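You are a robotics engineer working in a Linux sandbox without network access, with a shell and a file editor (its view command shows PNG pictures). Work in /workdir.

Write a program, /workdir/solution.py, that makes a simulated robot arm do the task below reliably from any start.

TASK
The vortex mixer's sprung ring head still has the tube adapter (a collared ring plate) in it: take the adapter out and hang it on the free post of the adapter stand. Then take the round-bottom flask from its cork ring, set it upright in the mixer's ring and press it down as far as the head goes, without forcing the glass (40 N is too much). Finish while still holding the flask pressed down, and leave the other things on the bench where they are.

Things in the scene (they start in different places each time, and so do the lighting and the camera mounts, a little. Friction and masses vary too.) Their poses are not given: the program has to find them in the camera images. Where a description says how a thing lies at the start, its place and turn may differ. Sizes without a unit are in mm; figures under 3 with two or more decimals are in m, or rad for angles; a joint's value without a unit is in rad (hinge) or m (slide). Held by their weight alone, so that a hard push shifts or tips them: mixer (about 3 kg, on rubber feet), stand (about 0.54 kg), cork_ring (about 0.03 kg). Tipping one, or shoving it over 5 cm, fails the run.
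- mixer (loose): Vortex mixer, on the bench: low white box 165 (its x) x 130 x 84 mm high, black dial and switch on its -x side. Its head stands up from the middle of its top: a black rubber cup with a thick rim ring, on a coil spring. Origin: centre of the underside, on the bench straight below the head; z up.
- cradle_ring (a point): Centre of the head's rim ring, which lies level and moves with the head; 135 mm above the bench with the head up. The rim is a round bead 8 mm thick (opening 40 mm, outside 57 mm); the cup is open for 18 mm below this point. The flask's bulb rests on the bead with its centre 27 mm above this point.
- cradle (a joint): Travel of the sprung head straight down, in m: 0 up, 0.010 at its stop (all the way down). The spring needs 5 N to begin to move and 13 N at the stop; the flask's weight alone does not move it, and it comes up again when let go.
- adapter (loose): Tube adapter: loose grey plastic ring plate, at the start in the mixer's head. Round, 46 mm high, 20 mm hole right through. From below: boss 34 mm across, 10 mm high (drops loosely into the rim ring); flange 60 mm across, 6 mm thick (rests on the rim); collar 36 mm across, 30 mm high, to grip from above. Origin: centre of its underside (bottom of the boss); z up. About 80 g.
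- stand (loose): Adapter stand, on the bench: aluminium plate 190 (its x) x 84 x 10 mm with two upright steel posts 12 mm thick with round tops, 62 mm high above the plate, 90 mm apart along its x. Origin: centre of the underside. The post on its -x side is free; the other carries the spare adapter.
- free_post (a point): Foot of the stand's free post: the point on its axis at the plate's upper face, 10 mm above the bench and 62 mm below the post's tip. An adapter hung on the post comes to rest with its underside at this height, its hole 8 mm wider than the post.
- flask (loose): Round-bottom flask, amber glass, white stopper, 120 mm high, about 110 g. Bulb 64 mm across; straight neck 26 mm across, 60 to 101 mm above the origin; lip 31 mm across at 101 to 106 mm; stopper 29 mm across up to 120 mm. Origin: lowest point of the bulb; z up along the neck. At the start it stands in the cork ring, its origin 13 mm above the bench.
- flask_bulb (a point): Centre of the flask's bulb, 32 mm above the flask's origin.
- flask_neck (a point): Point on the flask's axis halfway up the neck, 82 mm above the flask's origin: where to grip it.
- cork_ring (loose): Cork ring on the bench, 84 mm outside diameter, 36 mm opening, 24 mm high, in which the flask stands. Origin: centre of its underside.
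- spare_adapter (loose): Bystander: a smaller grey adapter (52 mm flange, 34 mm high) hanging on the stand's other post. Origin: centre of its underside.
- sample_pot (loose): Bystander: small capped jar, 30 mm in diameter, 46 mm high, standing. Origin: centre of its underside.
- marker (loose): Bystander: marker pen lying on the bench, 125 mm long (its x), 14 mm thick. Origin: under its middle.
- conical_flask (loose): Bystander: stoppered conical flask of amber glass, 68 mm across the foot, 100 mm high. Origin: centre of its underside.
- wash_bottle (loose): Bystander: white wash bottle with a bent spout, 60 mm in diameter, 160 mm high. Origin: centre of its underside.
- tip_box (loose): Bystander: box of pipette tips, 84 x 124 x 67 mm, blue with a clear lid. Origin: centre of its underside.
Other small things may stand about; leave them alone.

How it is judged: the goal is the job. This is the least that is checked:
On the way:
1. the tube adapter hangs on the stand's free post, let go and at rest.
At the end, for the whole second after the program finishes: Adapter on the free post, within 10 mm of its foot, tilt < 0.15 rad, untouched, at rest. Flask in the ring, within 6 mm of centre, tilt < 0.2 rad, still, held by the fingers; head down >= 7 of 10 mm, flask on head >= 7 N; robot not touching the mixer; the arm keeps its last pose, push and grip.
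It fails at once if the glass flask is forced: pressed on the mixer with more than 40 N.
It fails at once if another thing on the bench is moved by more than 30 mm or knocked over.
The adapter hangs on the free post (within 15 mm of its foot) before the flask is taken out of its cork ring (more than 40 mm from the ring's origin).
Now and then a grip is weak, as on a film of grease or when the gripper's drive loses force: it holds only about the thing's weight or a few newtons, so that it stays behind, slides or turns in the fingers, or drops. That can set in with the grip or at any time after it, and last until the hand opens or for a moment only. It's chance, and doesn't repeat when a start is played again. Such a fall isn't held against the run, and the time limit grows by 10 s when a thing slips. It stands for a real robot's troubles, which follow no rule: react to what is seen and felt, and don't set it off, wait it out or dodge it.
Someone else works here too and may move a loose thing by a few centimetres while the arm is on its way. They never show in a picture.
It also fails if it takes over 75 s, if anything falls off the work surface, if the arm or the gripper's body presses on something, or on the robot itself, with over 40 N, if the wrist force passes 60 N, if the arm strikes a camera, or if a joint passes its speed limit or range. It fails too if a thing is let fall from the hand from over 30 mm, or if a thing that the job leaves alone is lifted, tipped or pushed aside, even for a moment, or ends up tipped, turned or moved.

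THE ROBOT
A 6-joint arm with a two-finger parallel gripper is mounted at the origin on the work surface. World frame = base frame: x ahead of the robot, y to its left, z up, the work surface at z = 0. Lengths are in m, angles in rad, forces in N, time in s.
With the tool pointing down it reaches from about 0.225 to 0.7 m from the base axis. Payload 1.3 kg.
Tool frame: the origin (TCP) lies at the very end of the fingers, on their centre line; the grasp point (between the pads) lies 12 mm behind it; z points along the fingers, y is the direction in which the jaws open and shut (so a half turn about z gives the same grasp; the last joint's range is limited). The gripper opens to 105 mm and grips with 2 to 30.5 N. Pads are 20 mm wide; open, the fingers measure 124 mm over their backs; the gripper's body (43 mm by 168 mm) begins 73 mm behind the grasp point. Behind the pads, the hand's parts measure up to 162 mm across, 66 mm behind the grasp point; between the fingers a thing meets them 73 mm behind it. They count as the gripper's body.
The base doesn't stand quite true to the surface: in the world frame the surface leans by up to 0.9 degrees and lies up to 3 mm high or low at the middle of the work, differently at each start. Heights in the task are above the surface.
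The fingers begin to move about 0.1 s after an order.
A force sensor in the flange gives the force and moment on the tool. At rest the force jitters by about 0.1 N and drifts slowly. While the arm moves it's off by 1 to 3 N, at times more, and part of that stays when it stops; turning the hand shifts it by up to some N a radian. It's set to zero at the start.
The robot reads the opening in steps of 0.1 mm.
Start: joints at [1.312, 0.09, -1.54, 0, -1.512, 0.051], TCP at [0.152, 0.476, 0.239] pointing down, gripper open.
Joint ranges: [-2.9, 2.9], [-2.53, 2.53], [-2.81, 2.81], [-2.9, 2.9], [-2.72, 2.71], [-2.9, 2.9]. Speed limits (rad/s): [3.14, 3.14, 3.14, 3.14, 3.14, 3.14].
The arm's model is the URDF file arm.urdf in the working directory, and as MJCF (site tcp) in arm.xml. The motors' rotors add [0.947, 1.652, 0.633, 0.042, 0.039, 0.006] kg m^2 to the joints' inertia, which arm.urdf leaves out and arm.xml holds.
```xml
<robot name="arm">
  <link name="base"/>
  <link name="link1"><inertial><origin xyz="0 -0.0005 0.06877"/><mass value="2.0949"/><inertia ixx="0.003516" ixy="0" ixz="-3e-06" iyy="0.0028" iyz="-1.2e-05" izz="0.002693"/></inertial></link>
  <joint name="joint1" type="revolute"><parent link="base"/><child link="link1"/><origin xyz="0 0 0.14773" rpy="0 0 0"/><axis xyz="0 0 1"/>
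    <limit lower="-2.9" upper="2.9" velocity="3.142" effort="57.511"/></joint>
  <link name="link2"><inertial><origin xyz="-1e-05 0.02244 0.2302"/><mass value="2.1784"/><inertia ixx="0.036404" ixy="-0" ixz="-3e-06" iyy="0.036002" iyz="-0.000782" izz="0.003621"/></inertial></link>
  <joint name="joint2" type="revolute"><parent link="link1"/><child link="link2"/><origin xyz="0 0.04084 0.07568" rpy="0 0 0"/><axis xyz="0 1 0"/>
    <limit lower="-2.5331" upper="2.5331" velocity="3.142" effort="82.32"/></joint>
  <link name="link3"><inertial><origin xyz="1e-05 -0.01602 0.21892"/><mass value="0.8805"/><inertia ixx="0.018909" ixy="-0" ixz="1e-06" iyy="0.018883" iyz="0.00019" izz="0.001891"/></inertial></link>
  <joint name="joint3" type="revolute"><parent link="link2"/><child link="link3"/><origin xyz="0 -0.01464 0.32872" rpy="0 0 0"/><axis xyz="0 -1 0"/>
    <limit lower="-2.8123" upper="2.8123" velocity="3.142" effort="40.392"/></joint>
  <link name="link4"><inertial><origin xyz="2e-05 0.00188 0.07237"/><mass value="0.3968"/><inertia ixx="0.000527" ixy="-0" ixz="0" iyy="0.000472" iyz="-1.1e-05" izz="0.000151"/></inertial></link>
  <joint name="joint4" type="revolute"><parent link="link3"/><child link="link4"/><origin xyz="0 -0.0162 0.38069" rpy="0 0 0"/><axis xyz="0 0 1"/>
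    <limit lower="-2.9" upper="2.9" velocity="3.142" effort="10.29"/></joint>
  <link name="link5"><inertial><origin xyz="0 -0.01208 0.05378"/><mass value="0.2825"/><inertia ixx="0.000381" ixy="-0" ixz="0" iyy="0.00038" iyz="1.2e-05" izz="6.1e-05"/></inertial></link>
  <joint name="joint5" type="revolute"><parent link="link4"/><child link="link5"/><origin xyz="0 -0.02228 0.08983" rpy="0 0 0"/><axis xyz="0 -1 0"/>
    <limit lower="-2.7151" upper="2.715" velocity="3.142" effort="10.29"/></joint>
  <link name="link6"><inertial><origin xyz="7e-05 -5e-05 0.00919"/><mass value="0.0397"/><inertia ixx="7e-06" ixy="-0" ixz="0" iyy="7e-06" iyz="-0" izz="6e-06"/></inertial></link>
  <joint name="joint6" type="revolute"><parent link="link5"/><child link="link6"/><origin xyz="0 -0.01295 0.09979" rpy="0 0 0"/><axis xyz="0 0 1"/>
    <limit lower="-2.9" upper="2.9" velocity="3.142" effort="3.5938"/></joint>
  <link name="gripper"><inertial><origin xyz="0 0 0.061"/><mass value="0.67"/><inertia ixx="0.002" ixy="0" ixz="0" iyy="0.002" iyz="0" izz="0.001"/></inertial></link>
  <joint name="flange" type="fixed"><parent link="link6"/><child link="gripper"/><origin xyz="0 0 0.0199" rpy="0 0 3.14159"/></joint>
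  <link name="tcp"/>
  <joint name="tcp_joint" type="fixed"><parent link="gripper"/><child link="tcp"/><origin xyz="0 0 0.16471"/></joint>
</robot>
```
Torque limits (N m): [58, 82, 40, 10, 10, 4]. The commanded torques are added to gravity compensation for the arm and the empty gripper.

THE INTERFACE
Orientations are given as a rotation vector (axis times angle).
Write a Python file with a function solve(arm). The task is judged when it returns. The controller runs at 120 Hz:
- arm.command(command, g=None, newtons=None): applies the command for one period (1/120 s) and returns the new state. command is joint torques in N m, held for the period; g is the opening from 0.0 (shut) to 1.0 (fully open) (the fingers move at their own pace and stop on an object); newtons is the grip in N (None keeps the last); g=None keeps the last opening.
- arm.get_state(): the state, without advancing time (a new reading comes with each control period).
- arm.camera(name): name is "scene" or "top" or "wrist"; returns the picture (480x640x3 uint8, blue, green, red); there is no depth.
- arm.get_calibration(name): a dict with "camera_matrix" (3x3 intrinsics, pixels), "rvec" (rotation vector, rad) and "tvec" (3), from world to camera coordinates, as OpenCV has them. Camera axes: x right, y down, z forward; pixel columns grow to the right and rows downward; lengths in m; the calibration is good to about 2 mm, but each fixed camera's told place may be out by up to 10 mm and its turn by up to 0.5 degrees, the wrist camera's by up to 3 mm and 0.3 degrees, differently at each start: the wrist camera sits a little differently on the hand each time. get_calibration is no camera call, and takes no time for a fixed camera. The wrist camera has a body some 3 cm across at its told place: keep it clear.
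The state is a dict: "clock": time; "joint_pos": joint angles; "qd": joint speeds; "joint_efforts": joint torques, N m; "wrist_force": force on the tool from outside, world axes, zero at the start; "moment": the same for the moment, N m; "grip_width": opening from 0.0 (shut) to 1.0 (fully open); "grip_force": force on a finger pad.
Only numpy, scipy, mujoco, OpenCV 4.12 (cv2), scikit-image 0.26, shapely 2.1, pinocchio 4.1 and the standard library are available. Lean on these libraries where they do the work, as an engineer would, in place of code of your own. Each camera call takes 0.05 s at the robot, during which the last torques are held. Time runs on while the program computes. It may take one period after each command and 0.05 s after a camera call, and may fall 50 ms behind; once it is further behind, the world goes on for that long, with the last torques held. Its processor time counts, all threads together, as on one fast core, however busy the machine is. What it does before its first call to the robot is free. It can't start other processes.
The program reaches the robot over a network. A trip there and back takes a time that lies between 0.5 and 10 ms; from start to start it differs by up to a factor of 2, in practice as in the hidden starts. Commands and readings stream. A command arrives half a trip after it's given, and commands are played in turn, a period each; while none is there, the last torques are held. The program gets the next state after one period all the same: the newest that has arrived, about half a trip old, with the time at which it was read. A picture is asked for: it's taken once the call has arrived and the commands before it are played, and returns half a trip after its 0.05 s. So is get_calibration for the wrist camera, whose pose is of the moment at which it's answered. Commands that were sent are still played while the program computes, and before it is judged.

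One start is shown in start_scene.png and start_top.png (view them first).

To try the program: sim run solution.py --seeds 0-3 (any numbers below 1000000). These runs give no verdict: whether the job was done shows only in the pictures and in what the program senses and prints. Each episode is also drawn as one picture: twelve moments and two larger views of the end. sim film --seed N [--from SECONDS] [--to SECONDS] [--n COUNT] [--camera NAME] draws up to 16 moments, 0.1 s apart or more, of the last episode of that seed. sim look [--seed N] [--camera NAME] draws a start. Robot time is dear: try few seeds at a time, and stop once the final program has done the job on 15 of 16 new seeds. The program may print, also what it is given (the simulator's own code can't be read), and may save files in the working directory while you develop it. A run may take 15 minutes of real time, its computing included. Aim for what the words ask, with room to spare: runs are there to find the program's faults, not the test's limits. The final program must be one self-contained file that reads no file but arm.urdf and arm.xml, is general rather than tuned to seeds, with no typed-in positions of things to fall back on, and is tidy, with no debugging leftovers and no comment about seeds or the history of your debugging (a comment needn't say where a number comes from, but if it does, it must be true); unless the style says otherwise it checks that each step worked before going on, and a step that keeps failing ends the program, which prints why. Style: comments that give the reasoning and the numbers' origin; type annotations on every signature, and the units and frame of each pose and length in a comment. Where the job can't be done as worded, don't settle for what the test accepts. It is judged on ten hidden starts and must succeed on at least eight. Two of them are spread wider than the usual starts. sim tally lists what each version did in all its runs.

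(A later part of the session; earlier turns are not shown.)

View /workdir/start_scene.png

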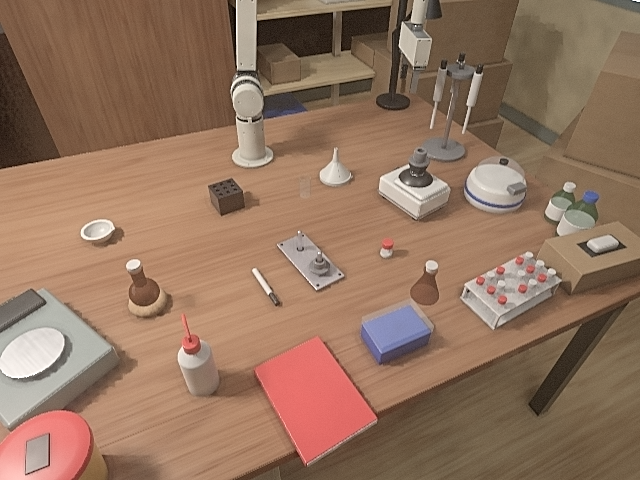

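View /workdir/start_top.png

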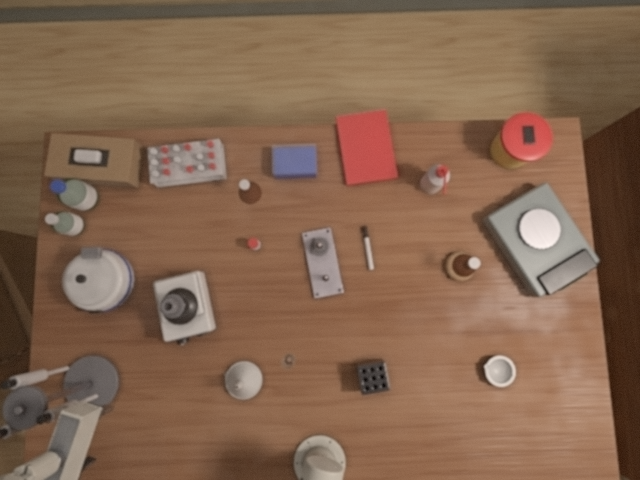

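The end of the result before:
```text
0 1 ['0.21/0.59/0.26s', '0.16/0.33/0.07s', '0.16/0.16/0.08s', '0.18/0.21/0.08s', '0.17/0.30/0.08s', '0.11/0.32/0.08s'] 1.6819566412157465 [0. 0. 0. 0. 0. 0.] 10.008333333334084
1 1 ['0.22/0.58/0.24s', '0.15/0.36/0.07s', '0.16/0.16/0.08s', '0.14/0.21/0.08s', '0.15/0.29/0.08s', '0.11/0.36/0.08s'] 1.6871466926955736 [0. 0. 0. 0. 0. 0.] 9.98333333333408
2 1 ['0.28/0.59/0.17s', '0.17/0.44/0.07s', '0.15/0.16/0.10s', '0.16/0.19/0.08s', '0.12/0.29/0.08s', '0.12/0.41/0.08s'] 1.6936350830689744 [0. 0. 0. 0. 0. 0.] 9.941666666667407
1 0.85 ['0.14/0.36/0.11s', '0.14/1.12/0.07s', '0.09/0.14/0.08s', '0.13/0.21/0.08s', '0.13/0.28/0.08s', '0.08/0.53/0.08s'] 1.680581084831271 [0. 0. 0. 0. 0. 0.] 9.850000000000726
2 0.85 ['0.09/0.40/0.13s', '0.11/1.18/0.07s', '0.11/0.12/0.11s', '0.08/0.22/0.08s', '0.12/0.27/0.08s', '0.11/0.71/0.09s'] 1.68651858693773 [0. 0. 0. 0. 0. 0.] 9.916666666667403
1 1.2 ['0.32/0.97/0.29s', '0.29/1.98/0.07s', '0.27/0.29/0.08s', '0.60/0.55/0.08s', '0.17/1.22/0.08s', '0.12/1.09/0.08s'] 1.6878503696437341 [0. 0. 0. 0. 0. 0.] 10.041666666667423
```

```bash
cd /workdir; cat > dev/p_vision.py <<'E'
# ---------------------------------------------------------------------------------------
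# What the things look like (sizes from the task's description unless marked as measured)
# ---------------------------------------------------------------------------------------

LIGHT, WARMTH = 0, 1         # picture layers: log brightness, and log of red over blue

RIM_HEIGHT = 0.135           # m, mixer frame: centre of the head's rim ring, head up
DOME_HEIGHT = 0.085          # m, mixer frame: foot of the black dome under the head (measured)
DOME_RADIUS = 0.0489         # m (measured, both from wrist pictures)
ADAPTER_SEAT = 0.129         # m, mixer frame: rim + half its 8 mm bead - the 10 mm boss
FLASK_SEAT = 0.130           # m, mixer frame: rim + 27 mm to the bulb's centre - its radius
HEAD_TRAVEL = 0.010          # m
ADAPTER_HEIGHT = 0.046       # m
COLLAR_WIDTH = 0.036         # m
POST_FOOT = np.array([-0.045, 0.0, 0.010])     # m, stand frame: foot of the free post
POST_HEIGHT = 0.062          # m
PLATE_HALF = np.array([0.095, 0.042])          # m, stand frame
FLASK_HEIGHT = 0.120         # m
BULB_RADIUS = 0.032          # m, also the height of the bulb's centre in the flask frame
FLASK_IN_CORK = 0.013        # m, height of the flask's origin above the bench


@dataclass(frozen=True)
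class Edge:
    """A stretch of a thing's outline, as points in the thing's frame (m)."""
    points: Array
    tangents: Array
    outward: Array           # directions from the edge's inner side to its outer side
    layer: int               # the picture layer in which it shows
    sign: int                # +1 if that layer rises outwards, -1 if it falls, 0 if either


@dataclass(frozen=True)
class Shape:
    """A thing's model: its edges as seen from a point (m, thing frame), and its bulk."""
    edges: Callable[[Array], list[Edge]]
    profile: Sequence[tuple[float, float]] = ()    # (z, radius) in m, for what it hides

    def hides(self, points: Array, eye: Array) -> Array:
        """Which of `points` the thing's bulk hides from `eye` (both m, thing frame)."""
        if not self.profile:
            return np.zeros(len(points), bool)
        rays = eye - points
        rays /= np.linalg.norm(rays, axis=1, keepdims=True)
        probes = points[:, None] + rays[:, None] * np.arange(0.003, 0.2, 0.003)[:, None]
        radius = np.interp(probes[..., 2], *np.transpose(self.profile), left=0.0, right=0.0)
        return np.any(np.hypot(probes[..., 0], probes[..., 1]) < radius - 0.0005, axis=1)


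def circle(z: float, radius: float, layer: int, sign: int, normal: Array = UP) -> Edge:
    """Circle of `radius` (m) about the point `z` (m) up the thing's axis."""
    first = np.cross(normal, [0.6, 0.8, 0.01])
    first /= np.linalg.norm(first)
    angles = np.linspace(0.0, 2 * np.pi, int(24 + 1000 * radius), endpoint=False)[:, None]
    outward = np.cos(angles) * first + np.sin(angles) * np.cross(normal, first)
    return Edge(z * UP + radius * outward, np.cross(normal, outward), outward, layer, sign)


def ball(z: float, radius: float, layer: int, sign: int, eye: Array) -> Edge:
    """Silhouette from `eye` (m, thing frame) of a sphere centred `z` (m) up the axis."""
    distance = np.linalg.norm(eye - z * UP)
    normal, sine = (eye - z * UP) / distance, radius / distance
    edge = circle(z, radius * np.sqrt(1 - sine ** 2), layer, sign, normal)
    return replace(edge, points=edge.points + normal * radius * sine)


def line(start: Array, end: Array, outward: Array, layer: int, sign: int) -> Edge:
    """Straight edge between two points (m, thing frame), sampled about every 4 mm."""
    count = int(np.linalg.norm(end - start) / 0.004) + 2
    ones = np.ones((count, 1))
    return Edge(np.linspace(start, end, count), ones * (end - start), ones * outward, layer, sign)


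def mixer_edges(eye: Array) -> list[Edge]:
    """The black dome on the white housing: coaxial with the head, and far easier to see."""
    return [circle(DOME_HEIGHT, DOME_RADIUS, LIGHT, +1)]


def adapter_edges(eye: Array) -> list[Edge]:
    """Flange, collar and hole. The collar's flat top ends at a chamfer (17.2 mm, measured)."""
    return [circle(0.016, 0.0298, LIGHT, 0), circle(ADAPTER_HEIGHT, 0.0172, LIGHT, 0),
            circle(ADAPTER_HEIGHT, 0.0102, LIGHT, +1)]


def stand_edges(eye: Array) -> list[Edge]:
    """The rim of the grey plate, against the warmer wood."""
    corners = [np.r_[PLATE_HALF * s, POST_FOOT[2]] for s in ((1, 1), (-1, 1), (-1, -1), (1, -1))]
    return [line(a + 0.04 * (b - a), b - 0.04 * (b - a), np.cross(b - a, UP), WARMTH, +1)
            for a, b in zip(corners, corners[1:] + corners[:1])]


def flask_edges(eye: Array) -> list[Edge]:
    """The white top of the stopper, and the dark bulb."""
    return [circle(FLASK_HEIGHT, 0.0143, LIGHT, -1), ball(BULB_RADIUS, BULB_RADIUS, LIGHT, 0, eye)]


MIXER = Shape(mixer_edges, [(0.115, 0.02), (0.131, 0.0285), (0.139, 0.0285)])
ADAPTER = Shape(adapter_edges, [(0.0, 0.017), (0.0099, 0.017), (0.01, 0.03), (0.016, 0.03),
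                                (0.0161, 0.018), (ADAPTER_HEIGHT, 0.018)])
STAND = Shape(stand_edges)
FLASK = Shape(flask_edges, [(BULB_RADIUS * (1 - np.cos(a)), BULB_RADIUS * np.sin(a))
                            for a in np.linspace(0.0, 2.72, 14)]
              + [(0.1, 0.013), (0.101, 0.0155), (0.106, 0.0155), (FLASK_HEIGHT, 0.0145)])


# ---------------------------------------------------------------------------------------
# Pictures
# ---------------------------------------------------------------------------------------

class View:
    """One picture, the camera that took it, and which of its pixels show the bench."""

    def __init__(self, image: Array, matrix: Array, carrier: Pose, mount: Pose) -> None:
        """`carrier` is the world pose of what bears the camera, `mount` the camera's on it."""
        self.image, self.matrix, self.carrier, self.mount = image, matrix, carrier, mount
        # In logarithms an edge is as strong in shade as in light; the offset tames the noise.
        self.log = cv2.log(cv2.GaussianBlur(image, (0, 0), 0.8).astype(np.float32) + 8.0)
        self.layers = (self.log[..., 1].copy(), self.log[..., 2] - self.log[..., 0])
        self.clear = np.zeros(image.shape[:2], np.uint8)
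        self.clear[4:-4, 4:-4] = 1

    @property
    def camera(self) -> Pose:
        return self.carrier @ self.mount

    def project(self, points: Array, camera: Pose | None = None) -> Array:
        """Pixel positions (column, row) of world points (m)."""
        local = (camera or self.camera).to_local(points)
        return local[..., :2] / local[..., 2:] * np.diag(self.matrix)[:2] + self.matrix[:2, 2]

    def is_clear(self, pixels: Array) -> Array:
        return map_coordinates(self.clear, pixels.T[::-1], order=0) > 0

    def mask_hand(self, opening: float) -> None:
        """Mask the fingers, `opening` (m) apart, and the gripper's body in a wrist picture."""
        # Rows of (x, y beyond the pad's face, z), m, tool frame: boxes drawn a few
        # millimetres larger than a finger and its carriage look in the pictures.
        finger = [(x, y, 0.002) for x in (-0.013, 0.013) for y in (-0.003, 0.012)]
        finger += [(x, y, -0.08) for x in (-0.016, 0.018) for y in (-0.003, 0.018)]
        carriage = [(x, y, -0.075) for x in (0.0, 0.024) for y in (-0.003, 0.04)]
        for part in (finger, carriage):
            for side in (-1, 1):
                corners = (np.array(part) + [0, opening / 2, 0]) * [1, side, 1]
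                pixels = self.project(self.carrier.to_parent(corners)).astype(np.int32)
                cv2.fillConvexPoly(self.clear, cv2.convexHull(pixels), 0)
        self.clear[452:] = 0

    def mask_thing(self, shape: Shape, pose: Pose) -> None:
        """Mask a thing at the world pose `pose`, with 3 mm to spare."""
        rings = [self.project(pose.to_parent(circle(z, r + 0.003, LIGHT, 0).points))
                 for z, r in shape.profile]
        for pair in zip(rings, rings[1:]):
            cv2.fillConvexPoly(self.clear, cv2.convexHull(np.vstack(pair).astype(np.int32)), 0)


class Plan:
    """A picture redrawn as maps seen from straight above, to search for things by colour.

    Colours are taken relative to the wooden bench, which fills most of any picture, so the
    lamps' strength and tint drop out. Every map runs from 0 (no) to 1 (yes), except `cork`.
    """

    def __init__(self, view: View, low: Array, high: Array, cell: float) -> None:
        """Maps the world rectangle from `low` to `high` (x, y in m) in squares of `cell` (m)."""
        self.view, self.cell = view, cell
        self.x, self.y = np.mgrid[low[0]:high[0]:cell, low[1]:high[1]:cell]
        reach = np.hypot(self.x, self.y)
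        self.allowed = (reach > 0.2) & (reach < 0.76)       # m, a little more than the arm's
        light, warmth = view.layers
        hue = (light - view.log[..., 0]) / np.maximum(warmth, 0.1)
        # The middle rows show the bench in both cameras, and neither floor nor gripper.
        wood_light, wood_warmth, wood_hue = (np.median(layer[120:400:4, 40:600:4])
                                             for layer in (light, warmth, hue))
        light = light - wood_light
        self.grey = np.clip((0.75 - warmth / wood_warmth) / 0.3, 0, 1) * (warmth > -0.15)
        self.dark = np.clip(-light / 0.5, 0, 1)
        self.white = self.grey * np.clip(light / 0.3 + 0.5, 0, 1)
        self.amber = self.dark * (1 - self.grey)
        self.cork = np.clip((hue - wood_hue) / 0.12, -1, 1) * (1 - self.grey)   # + if yellower

    def at(self, layer: Array, z: float, unseen: float = 0.0) -> Array:
        """Map of `layer` for things at height `z` (m); `unseen` where the view is blocked."""
        camera = self.view.camera
        corner = np.array([self.x[0, 0], self.y[0, 0], z]) - camera.p
        warp = self.view.matrix @ camera.R.T @ np.c_[[0, self.cell, 0], [self.cell, 0, 0], corner]
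        layer = np.where(self.view.clear, layer, unseen).astype(np.float32)
        return cv2.warpPerspective(layer, warp, self.x.shape[::-1], borderValue=unseen,
                                   flags=cv2.INTER_LINEAR | cv2.WARP_INVERSE_MAP)

    def offsets(self, reach: float) -> Array:
        """World x and y offsets (m) of the cells of a kernel that spans `reach` (m) each way."""
        cells = int(reach / self.cell) + 1
        return np.mgrid[-cells:cells + 1, -cells:cells + 1] * self.cell

    def ring_mean(self, chart: Array, inner: float, outer: float) -> Array:
        """Mean of a map between two radii (m) around each cell."""
        radius = np.hypot(*self.offsets(outer))
        kernel = ((radius >= inner) & (radius <= outer)).astype(np.float32)
        return cv2.filter2D(chart, -1, kernel / kernel.sum())

    def best(self, score: Array, z: float) -> tuple[Array, tuple[int, ...]]:
        """World point (m) at height `z`, and cell, of the highest score within reach."""
        cell = np.unravel_index(np.where(self.allowed, score, -np.inf).argmax(), score.shape)
        return np.array([self.x[cell], self.y[cell], z]), cell

    def find_mixer(self) -> Pose:
        """World pose of the best dark disc on a white housing that has wood around it."""
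        dome = self.ring_mean(self.at(self.dark, 0.095, 0.5), 0.03, 0.045)
        housing = self.ring_mean(self.at(self.white, DOME_HEIGHT, 0.5), 0.052, 0.062)
        around = self.ring_mean(self.at(self.grey, 0.04, 0.2), 0.125, 0.14)
        return upright(self.best(dome * housing * (1 - around), 0.0)[0])

    def find_flask(self) -> Pose:
        """World pose of the best white stopper over an amber bulb. The cork ring below
        tells the round flask from the conical one."""
        white = self.at(self.white, FLASK_IN_CORK + FLASK_HEIGHT)
        stopper = self.ring_mean(white, 0.0, 0.012) - 2 * self.ring_mean(white, 0.02, 0.03)
        bulb = self.ring_mean(self.at(self.amber, FLASK_IN_CORK + BULB_RADIUS), 0.0, 0.028)
        cork = self.ring_mean(self.at(self.cork, 0.018), 0.032, 0.04)
        return upright(self.best(np.maximum(stopper, 0) * (bulb + 1.5 * cork), FLASK_IN_CORK)[0])

    def find_plate(self, yaws: Array) -> Pose:
        """World pose of the best grey rectangle of the plate's size, at one of `yaws` (rad)."""
        grey = self.at(self.grey, POST_FOOT[2], 0.5)
        x, y = self.offsets(0.125)
        scores = []
        for yaw in yaws:
            beyond = np.maximum(np.abs(x * np.cos(yaw) + y * np.sin(yaw)) - PLATE_HALF[0],
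                                np.abs(y * np.cos(yaw) - x * np.sin(yaw)) - PLATE_HALF[1])
            inside, border = beyond < 0, (beyond > 0) & (beyond < 0.016)
            scores.append(cv2.filter2D(grey, -1, inside / inside.sum() - border / border.sum()))
        centre, cell = self.best(np.max(scores, axis=0), 0.0)
        return upright(centre, yaws[np.argmax([score[cell] for score in scores])])

    def facing_spare(self, stand: Pose) -> Pose:
        """The world pose `stand` or its half turn, whichever has the spare adapter at +x.

        The plate may look anything from dark to glaring, so the spare's flange is told by
        how much it differs from the bare plate between the posts.
        """
        def light(x: float, radius: float) -> Array:
            points = circle(0.014, radius, LIGHT, 0).points + [x, 0.0, 0.0]
            pixels = self.view.project(stand.to_parent(points))
            return map_coordinates(self.view.layers[LIGHT], pixels.T[::-1], order=1, mode="nearest")
        bare = np.median(light(0.0, 0.01))
        plus, minus = (np.median(np.abs(light(x, 0.018) - bare)) for x in (0.045, -0.045))
        return stand if plus > minus else stand.nudged(np.r_[0, 0, 0, np.pi * UP])


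# ---------------------------------------------------------------------------------------
# Fitting outlines to edges
# ---------------------------------------------------------------------------------------

EDGE_CONTRAST = 0.02         # log units per pixel: a step of about 5 %, above the noise
GOOD_SUPPORT = 0.6           # share of the outline that must lie on edges to believe a fit


@dataclass(frozen=True)
class Fit:
    pose: Pose               # world pose of the thing
    mount: Pose              # pose of the camera on its carrier
    support: float           # share of the visible outline within 1.5 pixels of an edge


def match_edges(view: View, camera: Pose, shape: Shape, pose: Pose,
                reach: float) -> tuple[Array, Array, Array, Array]:
    """Search up to `reach` (pixels) across the visible outline of a thing at `pose` (world).

    Returns the outline's points (m, thing frame), the edge pixels found for them, the
    search directions and the edges' contrast.
    """
    eye = pose.to_local(camera.p)
    steps = np.arange(-reach - 0.5, reach + 0.6, 0.5)
    found = []
    for edge in shape.edges(eye):
        pixels, ahead, out = (view.project(pose.to_parent(edge.points + 1e-4 * offset), camera)
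                              for offset in (0.0, edge.tangents, edge.outward))
        normals = (ahead - pixels)[:, ::-1] * [1, -1]
        normals /= np.linalg.norm(normals, axis=1, keepdims=True) + 1e-12
        normals *= np.sign(np.sum((out - pixels) * normals, axis=1, keepdims=True))
        seen = view.is_clear(pixels) & ~shape.hides(edge.points, eye)
        pixels, normals = pixels[seen], normals[seen]
        probes = pixels[:, None] + steps[:, None] * normals[:, None]
        profile = map_coordinates(view.layers[edge.layer], [probes[..., 1], probes[..., 0]],
                                  order=1, mode="nearest")
        slope = np.gradient(profile, 0.5, axis=1)
        slope = edge.sign * slope if edge.sign else np.abs(slope)
        # The root keeps a strong edge further off from outweighing a fair one close by.
        merit = np.sqrt(np.maximum(slope, 0)) * (1 - 0.4 * (steps / (reach + 1)) ** 2)
        peak, rows = merit[:, 1:-1].argmax(axis=1) + 1, np.arange(len(pixels))
        before, top, after = (slope[rows, peak + k] for k in (-1, 0, 1))
        vertex = np.clip(0.5 * (before - after) / np.minimum(before - 2 * top + after, -1e-9), -1, 1)
        offsets = steps[peak] + 0.5 * vertex
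        found.append((edge.points[seen], pixels + offsets[:, None] * normals, normals, top))
    return tuple(np.concatenate(part) for part in zip(*found))


def fit(views: Sequence[View], shape: Shape, guess: Pose, doubt: Array,
        mount_doubt: Array = np.zeros(6), reaches: Sequence[float] = (10, 6, 4, 2.5, 2.5)) -> Fit:
    """Pose of a thing that best explains the edges in `views`, all from one camera.

    `doubt` says how far the world pose `guess` may be out (shift in m, turn in rad, world
    axes; 0 holds it), `mount_doubt` the same for the camera's mount, in the carrier's axes.
    """
    scale = np.r_[doubt, mount_doubt]
    basis = np.diag(scale)[:, scale > 0]

    def poses(x: Array) -> tuple[Pose, Pose]:
        step = basis @ x
        return guess.nudged(step[:6]), views[0].mount.nudged(step[6:])

    def misses(x: Array, matches: list[tuple[Array, ...]]) -> Array:
        """Distance (pixels) from each outline point to its edge; NaN where there is none."""
        pose, mount = poses(x)
        parts = []
        for view, (points, pixels, normals, contrast) in zip(views, matches):
            offsets = view.project(pose.to_parent(points), view.carrier @ mount) - pixels
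            parts.append(np.where(contrast > EDGE_CONTRAST, np.sum(offsets * normals, 1), np.nan))
        return np.concatenate(parts)

    x = np.zeros(basis.shape[1])
    for reach in reaches:
        pose, mount = poses(x)
        matches = [match_edges(view, view.carrier @ mount, shape, pose, reach) for view in views]

        def residuals(x: Array) -> Array:
            # The arcsinh of the square is Cauchy-like: wrong edges lose their pull.
            miss, soft = np.nan_to_num(misses(x, matches)), reach / 4
            return np.r_[np.sign(miss) * soft * np.sqrt(np.log1p((miss / soft) ** 2)), x]
        x = least_squares(residuals, x, method="lm", max_nfev=6 * (len(x) + 1), xtol=1e-3).x
    close = np.abs(misses(x, matches)) < 1.5
    return Fit(*poses(x), close.sum() / max(len(close), 25))


E
cat > dev/p_job.py <<'E'
# ---------------------------------------------------------------------------------------
# The job
# ---------------------------------------------------------------------------------------
STANDING = np.array([0.01, 0.01, 0.005, 0, 0, 0])
class Job:
    def __init__(self, arm):
        self.arm=arm; self.robot=Robot(arm)
        c=arm.get_calibration("wrist"); self.matrix=np.array(c["camera_matrix"])
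        self.mount=self.robot.tool.inverse()@Pose(np.array(c["tvec"]),rotation(c["rvec"])).inverse()
    def top(self):
        self.robot.rest(); c=self.arm.get_calibration("top")
        return View(self.arm.camera("top"),np.array(c["camera_matrix"]),upright(np.zeros(3)),Pose(np.array(c["tvec"]),rotation(c["rvec"])).inverse())
    def look(self,held=None):
        r=self.robot; r.rest(); im=self.arm.camera("wrist"); r.state=self.arm.get_state()
        v=View(im,self.matrix,r.tool,self.mount); v.mask_hand(r.opening)
        return v
    def go(self,p,z,yaw,back=0.,**k):
        self.robot.move(within_reach(hand_down(at_height(p,z)-back*heading(yaw),yaw)),**k)
    def run(self):
        r=self.robot
        P=Plan(self.top(),np.array([0,-.75]),np.array([.9,.75]),.003)
        mixer=P.find_mixer(); flask=P.find_flask(); stand=P.facing_spare(P.find_plate(np.arange(0,np.pi,np.pi/24)))
        near=lambda v,p:Plan(v,p[:2]-.15,p[:2]+.15,.002)
        az=bearing(r.goal.p); self.go(heading(az-.3)*.42,.28,az-.3)
        az=bearing(mixer.p); V=[]
        for dy in (1.1,-1.1,0):
            self.go(mixer.p,.26,az+dy,.04); v=self.look(); V.append(v)
            mixer=fit([v],MIXER,near(v,mixer.p).find_mixer(),STANDING).pose
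        f=fit(V,MIXER,mixer,STANDING,np.r_[[.002]*3,[.003]*3]); self.mount=f.mount; mixer=f.pose; v.mount=f.mount
        ad=fit([v],ADAPTER,upright(mixer.along(ADAPTER_SEAT)),np.r_[.003,.003,.002,0,0,0]).pose
        r.opening_goal=.07
        self.go(ad.p,ad.p[2]+.066,az); v=self.look(); ad=fit([v],ADAPTER,ad,np.r_[.003,.003,.002,0,0,0]).pose
        self.go(ad.p,ad.p[2]+.021,az,speed=.1); v=self.look(); fit([v],ADAPTER,ad,np.r_[.003,.003,.002,0,0,0])
        r.set_jaws(0,25); print('grip',r.opening,r.state['grip_force'],r.force)
        inh=r.tool.inverse()@ad
        r.shift(UP*.06); v=self.look(); f=fit([v],ADAPTER,r.tool@inh,np.r_[.003,.003,.003,.05,.05,0]); inh=r.tool.inverse()@f.pose; print(inh)
        yaw=bearing(stand.R[:,0])+np.pi/2
        self.go(stand.p,.21,yaw,.06); v=self.look(); v.mask_thing(ADAPTER,r.tool@inh)
        P=near(v,stand.p); sd=np.r_[.01,.01,.005,0,0,.1]
        stand=fit([v],STAND,P.facing_spare(P.find_plate(bearing(stand.R[:,0])+np.linspace(-.4,.4,11))),sd).pose
        yaw=bearing(stand.R[:,0])+np.pi/2
        def put(p,**k):
            g=hand_down(p,yaw); r.move(Pose(p-g.R@inh.p,g.R),**k)
        put(stand.to_parent(POST_FOOT)+UP*.077); v=self.look(); fit([v],ADAPTER,r.tool@inh,np.r_[.003,.003,.003,.05,.05,0]); v.mask_thing(ADAPTER,r.tool@inh)
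        stand=fit([v],STAND,stand,sd).pose
        put(stand.to_parent(POST_FOOT)+UP*.070); put(stand.to_parent(POST_FOOT)+UP*.006,speed=.08,limit=6)
        print('touch',r.feel_down(.012,.015,3),(r.tool@inh).p-stand.to_parent(POST_FOOT),r.force)
        v=self.look(); v.mask_thing(ADAPTER,r.tool@inh); fit([v],STAND,stand,sd)
        r.set_jaws(.06,25); r.shift(UP*.08); v=self.look(); fit([v],STAND,stand,sd); fit([v],ADAPTER,upright(stand.to_parent(POST_FOOT)),np.r_[.003,.003,.003,.05,.05,0])
        r.shift(UP*.11)
        az=bearing(flask.p); fd=np.r_[.01,.01,.004,.04,.04,0]; r.opening_goal=.07
        self.go(flask.p,.24,az,.04); v=self.look(); flask=fit([v],FLASK,near(v,flask.p).find_flask(),fd).pose
        self.go(flask.along(.09),.155,az); v=self.look(); flask=fit([v],FLASK,flask,fd).pose
        self.go(flask.along(.09),flask.p[2]+.07,az,speed=.1); v=self.look(); fit([v],FLASK,flask,fd)
        r.set_jaws(0,30); print('grip',r.opening,r.state['grip_force'],r.force); inh=r.tool.inverse()@flask
        r.shift(UP*.02); v=self.look(); fit([v],FLASK,r.tool@inh,fd)
        r.shift(UP*.145); v=self.look(); fit([v],FLASK,r.tool@inh,fd)
        yaw=az=bearing(mixer.p); self.go(mixer.p,.25,az,.06); v=self.look(); f=fit([v],FLASK,r.tool@inh,fd); v.mask_thing(FLASK,r.tool@inh)
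        mixer=fit([v],MIXER,near(v,mixer.p).find_mixer(),STANDING).pose
        put(mixer.along(FLASK_SEAT+.015)); v=self.look(); fit([v],FLASK,r.tool@inh,fd); v.mask_thing(FLASK,r.tool@inh); fit([v],MIXER,mixer,STANDING)
        put(mixer.along(FLASK_SEAT+.005)); r.hold(.15); f0=r.force.copy(); g=r.goal; lp=0
        for i in range(600):
            F=r.force-f0; lp+=(F[2]-lp)*DT/.15; r.push=-UP*.8*max(lp,0)
            g=Pose(g.p-UP*DT*np.clip((19-F[2])*.0015,-.005,.012),g.R); r.track(g)
            if i%15==0: print(i,((r.tool@inh).p-mixer.along(FLASK_SEAT))*1e3,(r.tool.p-g.p)*1e3,F,r.opening)
        v=self.look(); fit([v],FLASK,r.tool@inh,fd); v.mask_thing(FLASK,r.tool@inh); fit([v],MIXER,mixer,STANDING); r.hold(.3); print(r.force-f0)
def solve(arm):
    np.set_printoptions(precision=3,suppress=True)
    Job(arm).run()
E
cat > dev/wrap.py <<'E'

# ---- dev recorder ----
import pickle as _pk, time as _tm, traceback as _tb
_REC={'fits':[],'log':[],'views':[]}
_fit0=fit; _solve0=solve; _vi=View.__init__
def _vinit(s,*a):
    _vi(s,*a); s.id=len(_REC['views']); _REC['views'].append((s.image,s.matrix,(s.carrier.p,s.carrier.R),(s.mount.p,s.mount.R),_REC['log'][-1][0] if _REC['log'] else 0,_REC['log'][-1][-2] if _REC['log'] else 1))
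View.__init__=_vinit
def fit(views,shape,guess,doubt,*a,**k):
    f=_fit0(views,shape,guess,doubt,*a,**k)
    name=[n for n,v in globals().items() if v is shape][0]
    _REC['fits'].append(dict(v=[v.id for v in views],clear=views[-1].clear.copy(),shape=name,guess=(guess.p,guess.R),doubt=doubt,pose=(f.pose.p,f.pose.R),mount=(f.mount.p,f.mount.R),support=f.support))
    return f
class _Arm:
    def __init__(s,a): s.a=a
    def __getattr__(s,n): return getattr(s.a,n)
    def command(s,t,g=None,newtons=None):
        st=s.a.command(t,g,newtons); _REC['log'].append(np.r_[st['clock'],st['joint_pos'],st['qd'],t,st['wrist_force'],st['moment'],st['grip_width'],st['grip_force']]); return st
def solve(arm):
    try: _solve0(_Arm(arm))
    except Exception: print(_tb.format_exc())
    n='data/r%d.pkl'%(_tm.time()*1000%1e9); _pk.dump(_REC,open(n,'wb')); print('saved',n)
E
cat > dev/build.sh <<'E'
cd /workdir; cat dev/p_head.py dev/p_robot.py dev/p_vision.py dev/p_job.py > dev/cur.py; cat dev/cur.py $1 dev/wrap.py > dev/rec.py
E
cat > dev/show.py <<'E'
import sys,pickle; sys.path.insert(0,'dev')
from cur import *
import cur
np.set_printoptions(precision=1,suppress=True,linewidth=200)
def getview(R,i):
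    im,K,c,m,t,g=R['views'][i]; return View(im,K,Pose(*c),Pose(*m))
def draw(v,shape,pose,im=None):
    im=v.image.copy() if im is None else im
    P,px,n,c=match_edges(v,v.camera,shape,pose,2.5); x=v.project(pose.to_parent(P))
    for a,b,k in zip(x,px,c): cv2.circle(im,tuple((a*16).astype(int).tolist()),16,(0,255,0) if k>EDGE_CONTRAST and np.linalg.norm(a-b)<1.5 else (0,0,255),-1,cv2.LINE_AA,4)
    return im
def sheet(ims,path='/tmp/m.png',w=3):
    ims=ims+[ims[0]*0]*(-len(ims)%w); cv2.imwrite(path,np.vstack([np.hstack(ims[i:i+w]) for i in range(0,len(ims),w)]))
if __name__=='__main__':
    R=pickle.load(open(sys.argv[1],'rb')); ims={}
    lo,hi=(int(sys.argv[2]),int(sys.argv[3])) if len(sys.argv)>2 else (1,99)
    for f in R['fits']:
        i=f['v'][-1]; v=getview(R,i); v.mount=Pose(*f['mount']); v.clear=f['clear']; p=Pose(*f['pose']); h=v.carrier.inverse()@p
        print(i,'t=%.1f'%R['views'][i][4],f['shape'],'sup %.2f'%f['support'],p.p*1e3,'d',(p.p-f['guess'][0])*1e3,'axis',p.R[:2,2]*1e3,'tool',h.p*1e3, v.mount.p*1e3 if len(f['v'])>1 else '')
        if lo<=i<=hi:
            im=draw(v,getattr(cur,f['shape']),p,ims.get(i)); cv2.drawContours(im,cv2.findContours(v.clear,cv2.RETR_LIST,cv2.CHAIN_APPROX_SIMPLE)[0],-1,(255,100,0),1); cv2.putText(im,str(i),(8,25),0,.8,(0,255,255),2); ims[i]=im
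    for i in range(lo,min(hi+1,len(R['views']))): ims.setdefault(i,R['views'][i][0])
    if ims: sheet([ims[k] for k in sorted(ims)],w=3 if len(ims)<=12 else 4)
E
sh dev/build.sh; cat > /tmp/a.py <<'E'
import sys,pickle,glob,time; sys.path.insert(0,'dev')
from show import *
m=mujoco.MjModel.from_xml_path('arm.xml'); d=mujoco.MjData(m); ims=[]
for f in sorted(glob.glob('data/p1*')):
    shots,L,M,F,S=pickle.load(open(f,'rb'))
    for s in shots[2:-1]:
        d.qpos[:]=s[5]; mujoco.mj_forward(m,d); T=Pose(d.site_xpos[0].copy(),d.site_xmat[0].reshape(3,3).copy()); c=s[3]
        t=time.process_time()
        v=View(s[2],c['camera_matrix'],T,T.inverse()@Pose(c['tvec'],rotation(c['rvec'])).inverse()); v.mask_hand(.105)
        p=dict(mixer=M,flask=F,stand=np.array(S[1:3]))[s[0]]; P=Plan(v,p-.15,p+.15,.002)
        if s[0]=='mixer': sh,g,db=MIXER,P.find_mixer(),STANDING
        if s[0]=='flask': sh,g,db=FLASK,P.find_flask(),np.r_[.01,.01,.004,.04,.04,0]
        if s[0]=='stand': sh,g,db=STAND,P.facing_spare(P.find_plate(S[3]+np.linspace(-.4,.4,11))),np.r_[.01,.01,.005,0,0,.1]
        t1=time.process_time(); r=fit([v],sh,g,db); print(s[0],g.p*1e3,r.pose.p*1e3,r.pose.R[:2,2]*1e3,'%.3f %.2f'%(bearing(r.pose.R[:,0]),r.support),'%.3f %.3f'%(t1-t,time.process_time()-t1))
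        im=draw(v,sh,r.pose); im[v.clear==0]//=2; ims.append(im)
sheet(ims[:9])
E
OMP_NUM_THREADS=1 python /tmp/a.py
```

View /tmp/m.png

```text
stand [545. 336.   0.] [544.9 336.4  -0.9] [0. 0.] -0.059 1.00 0.062 0.042
stand [545. 336.   0.] [544.7 336.2  -1.2] [0. 0.] -0.059 1.00 0.058 0.022
stand [545. 336.   0.] [544.5 336.   -1.4] [0. 0.] -0.058 1.00 0.047 0.021
flask [660.  29.  13.] [658.6  28.2   7.3] [  3.2 -11.2] 0.000 0.96 0.021 0.030
flask [660.  29.  13.] [658.3  28.2   7.6] [ -0.7 -11.3] -0.000 0.98 0.023 0.041
mixer [ 456. -169.    0.] [ 453.9 -168.7   -7.8] [0. 0.] 0.000 1.00 0.027 0.022
mixer [ 452. -171.    0.] [ 451.9 -169.5   -7.2] [0. 0.] 0.000 1.00 0.029 0.025
mixer [ 454. -165.    0.] [ 453.9 -166.9   -8. ] [0. 0.] 0.000 1.00 0.028 0.026
mixer [ 458. -169.    0.] [ 453.7 -168.7   -7.4] [0. 0.] 0.000 0.95 0.031 0.024
flask [506. 259.  13.] [504.3 257.9  10.1] [12.4  2.5] -0.000 0.95 0.033 0.042
flask [506. 259.  13.] [504.4 257.5   9.7] [ 6.9 -0. ] 0.000 1.00 0.028 0.035
mixer [576.  78.   0.] [574.2  78.5  -2.5] [0. 0.] 0.000 1.00 0.026 0.025
mixer [574.  78.   0.] [574.8  78.2  -2.7] [0. 0.] 0.000 1.00 0.033 0.032
mixer [574.  78.   0.] [573.5  78.   -1.7] [0. 0.] 0.000 1.00 0.023 0.014
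mixer [578.  80.   0.] [574.2  78.1  -2.1] [0. 0.] 0.000 0.95 0.026 0.038
stand [ 542. -298.    0.] [ 541.8 -297.1   -0.9] [0. 0.] 0.335 1.00 0.064 0.026
stand [ 540. -298.    0.] [ 542.  -297.1   -1.4] [0. 0.] 0.336 1.00 0.062 0.030
stand [ 542. -298.    0.] [ 541.7 -297.8   -0.9] [0. 0.] 0.334 1.00 0.060 0.025
```

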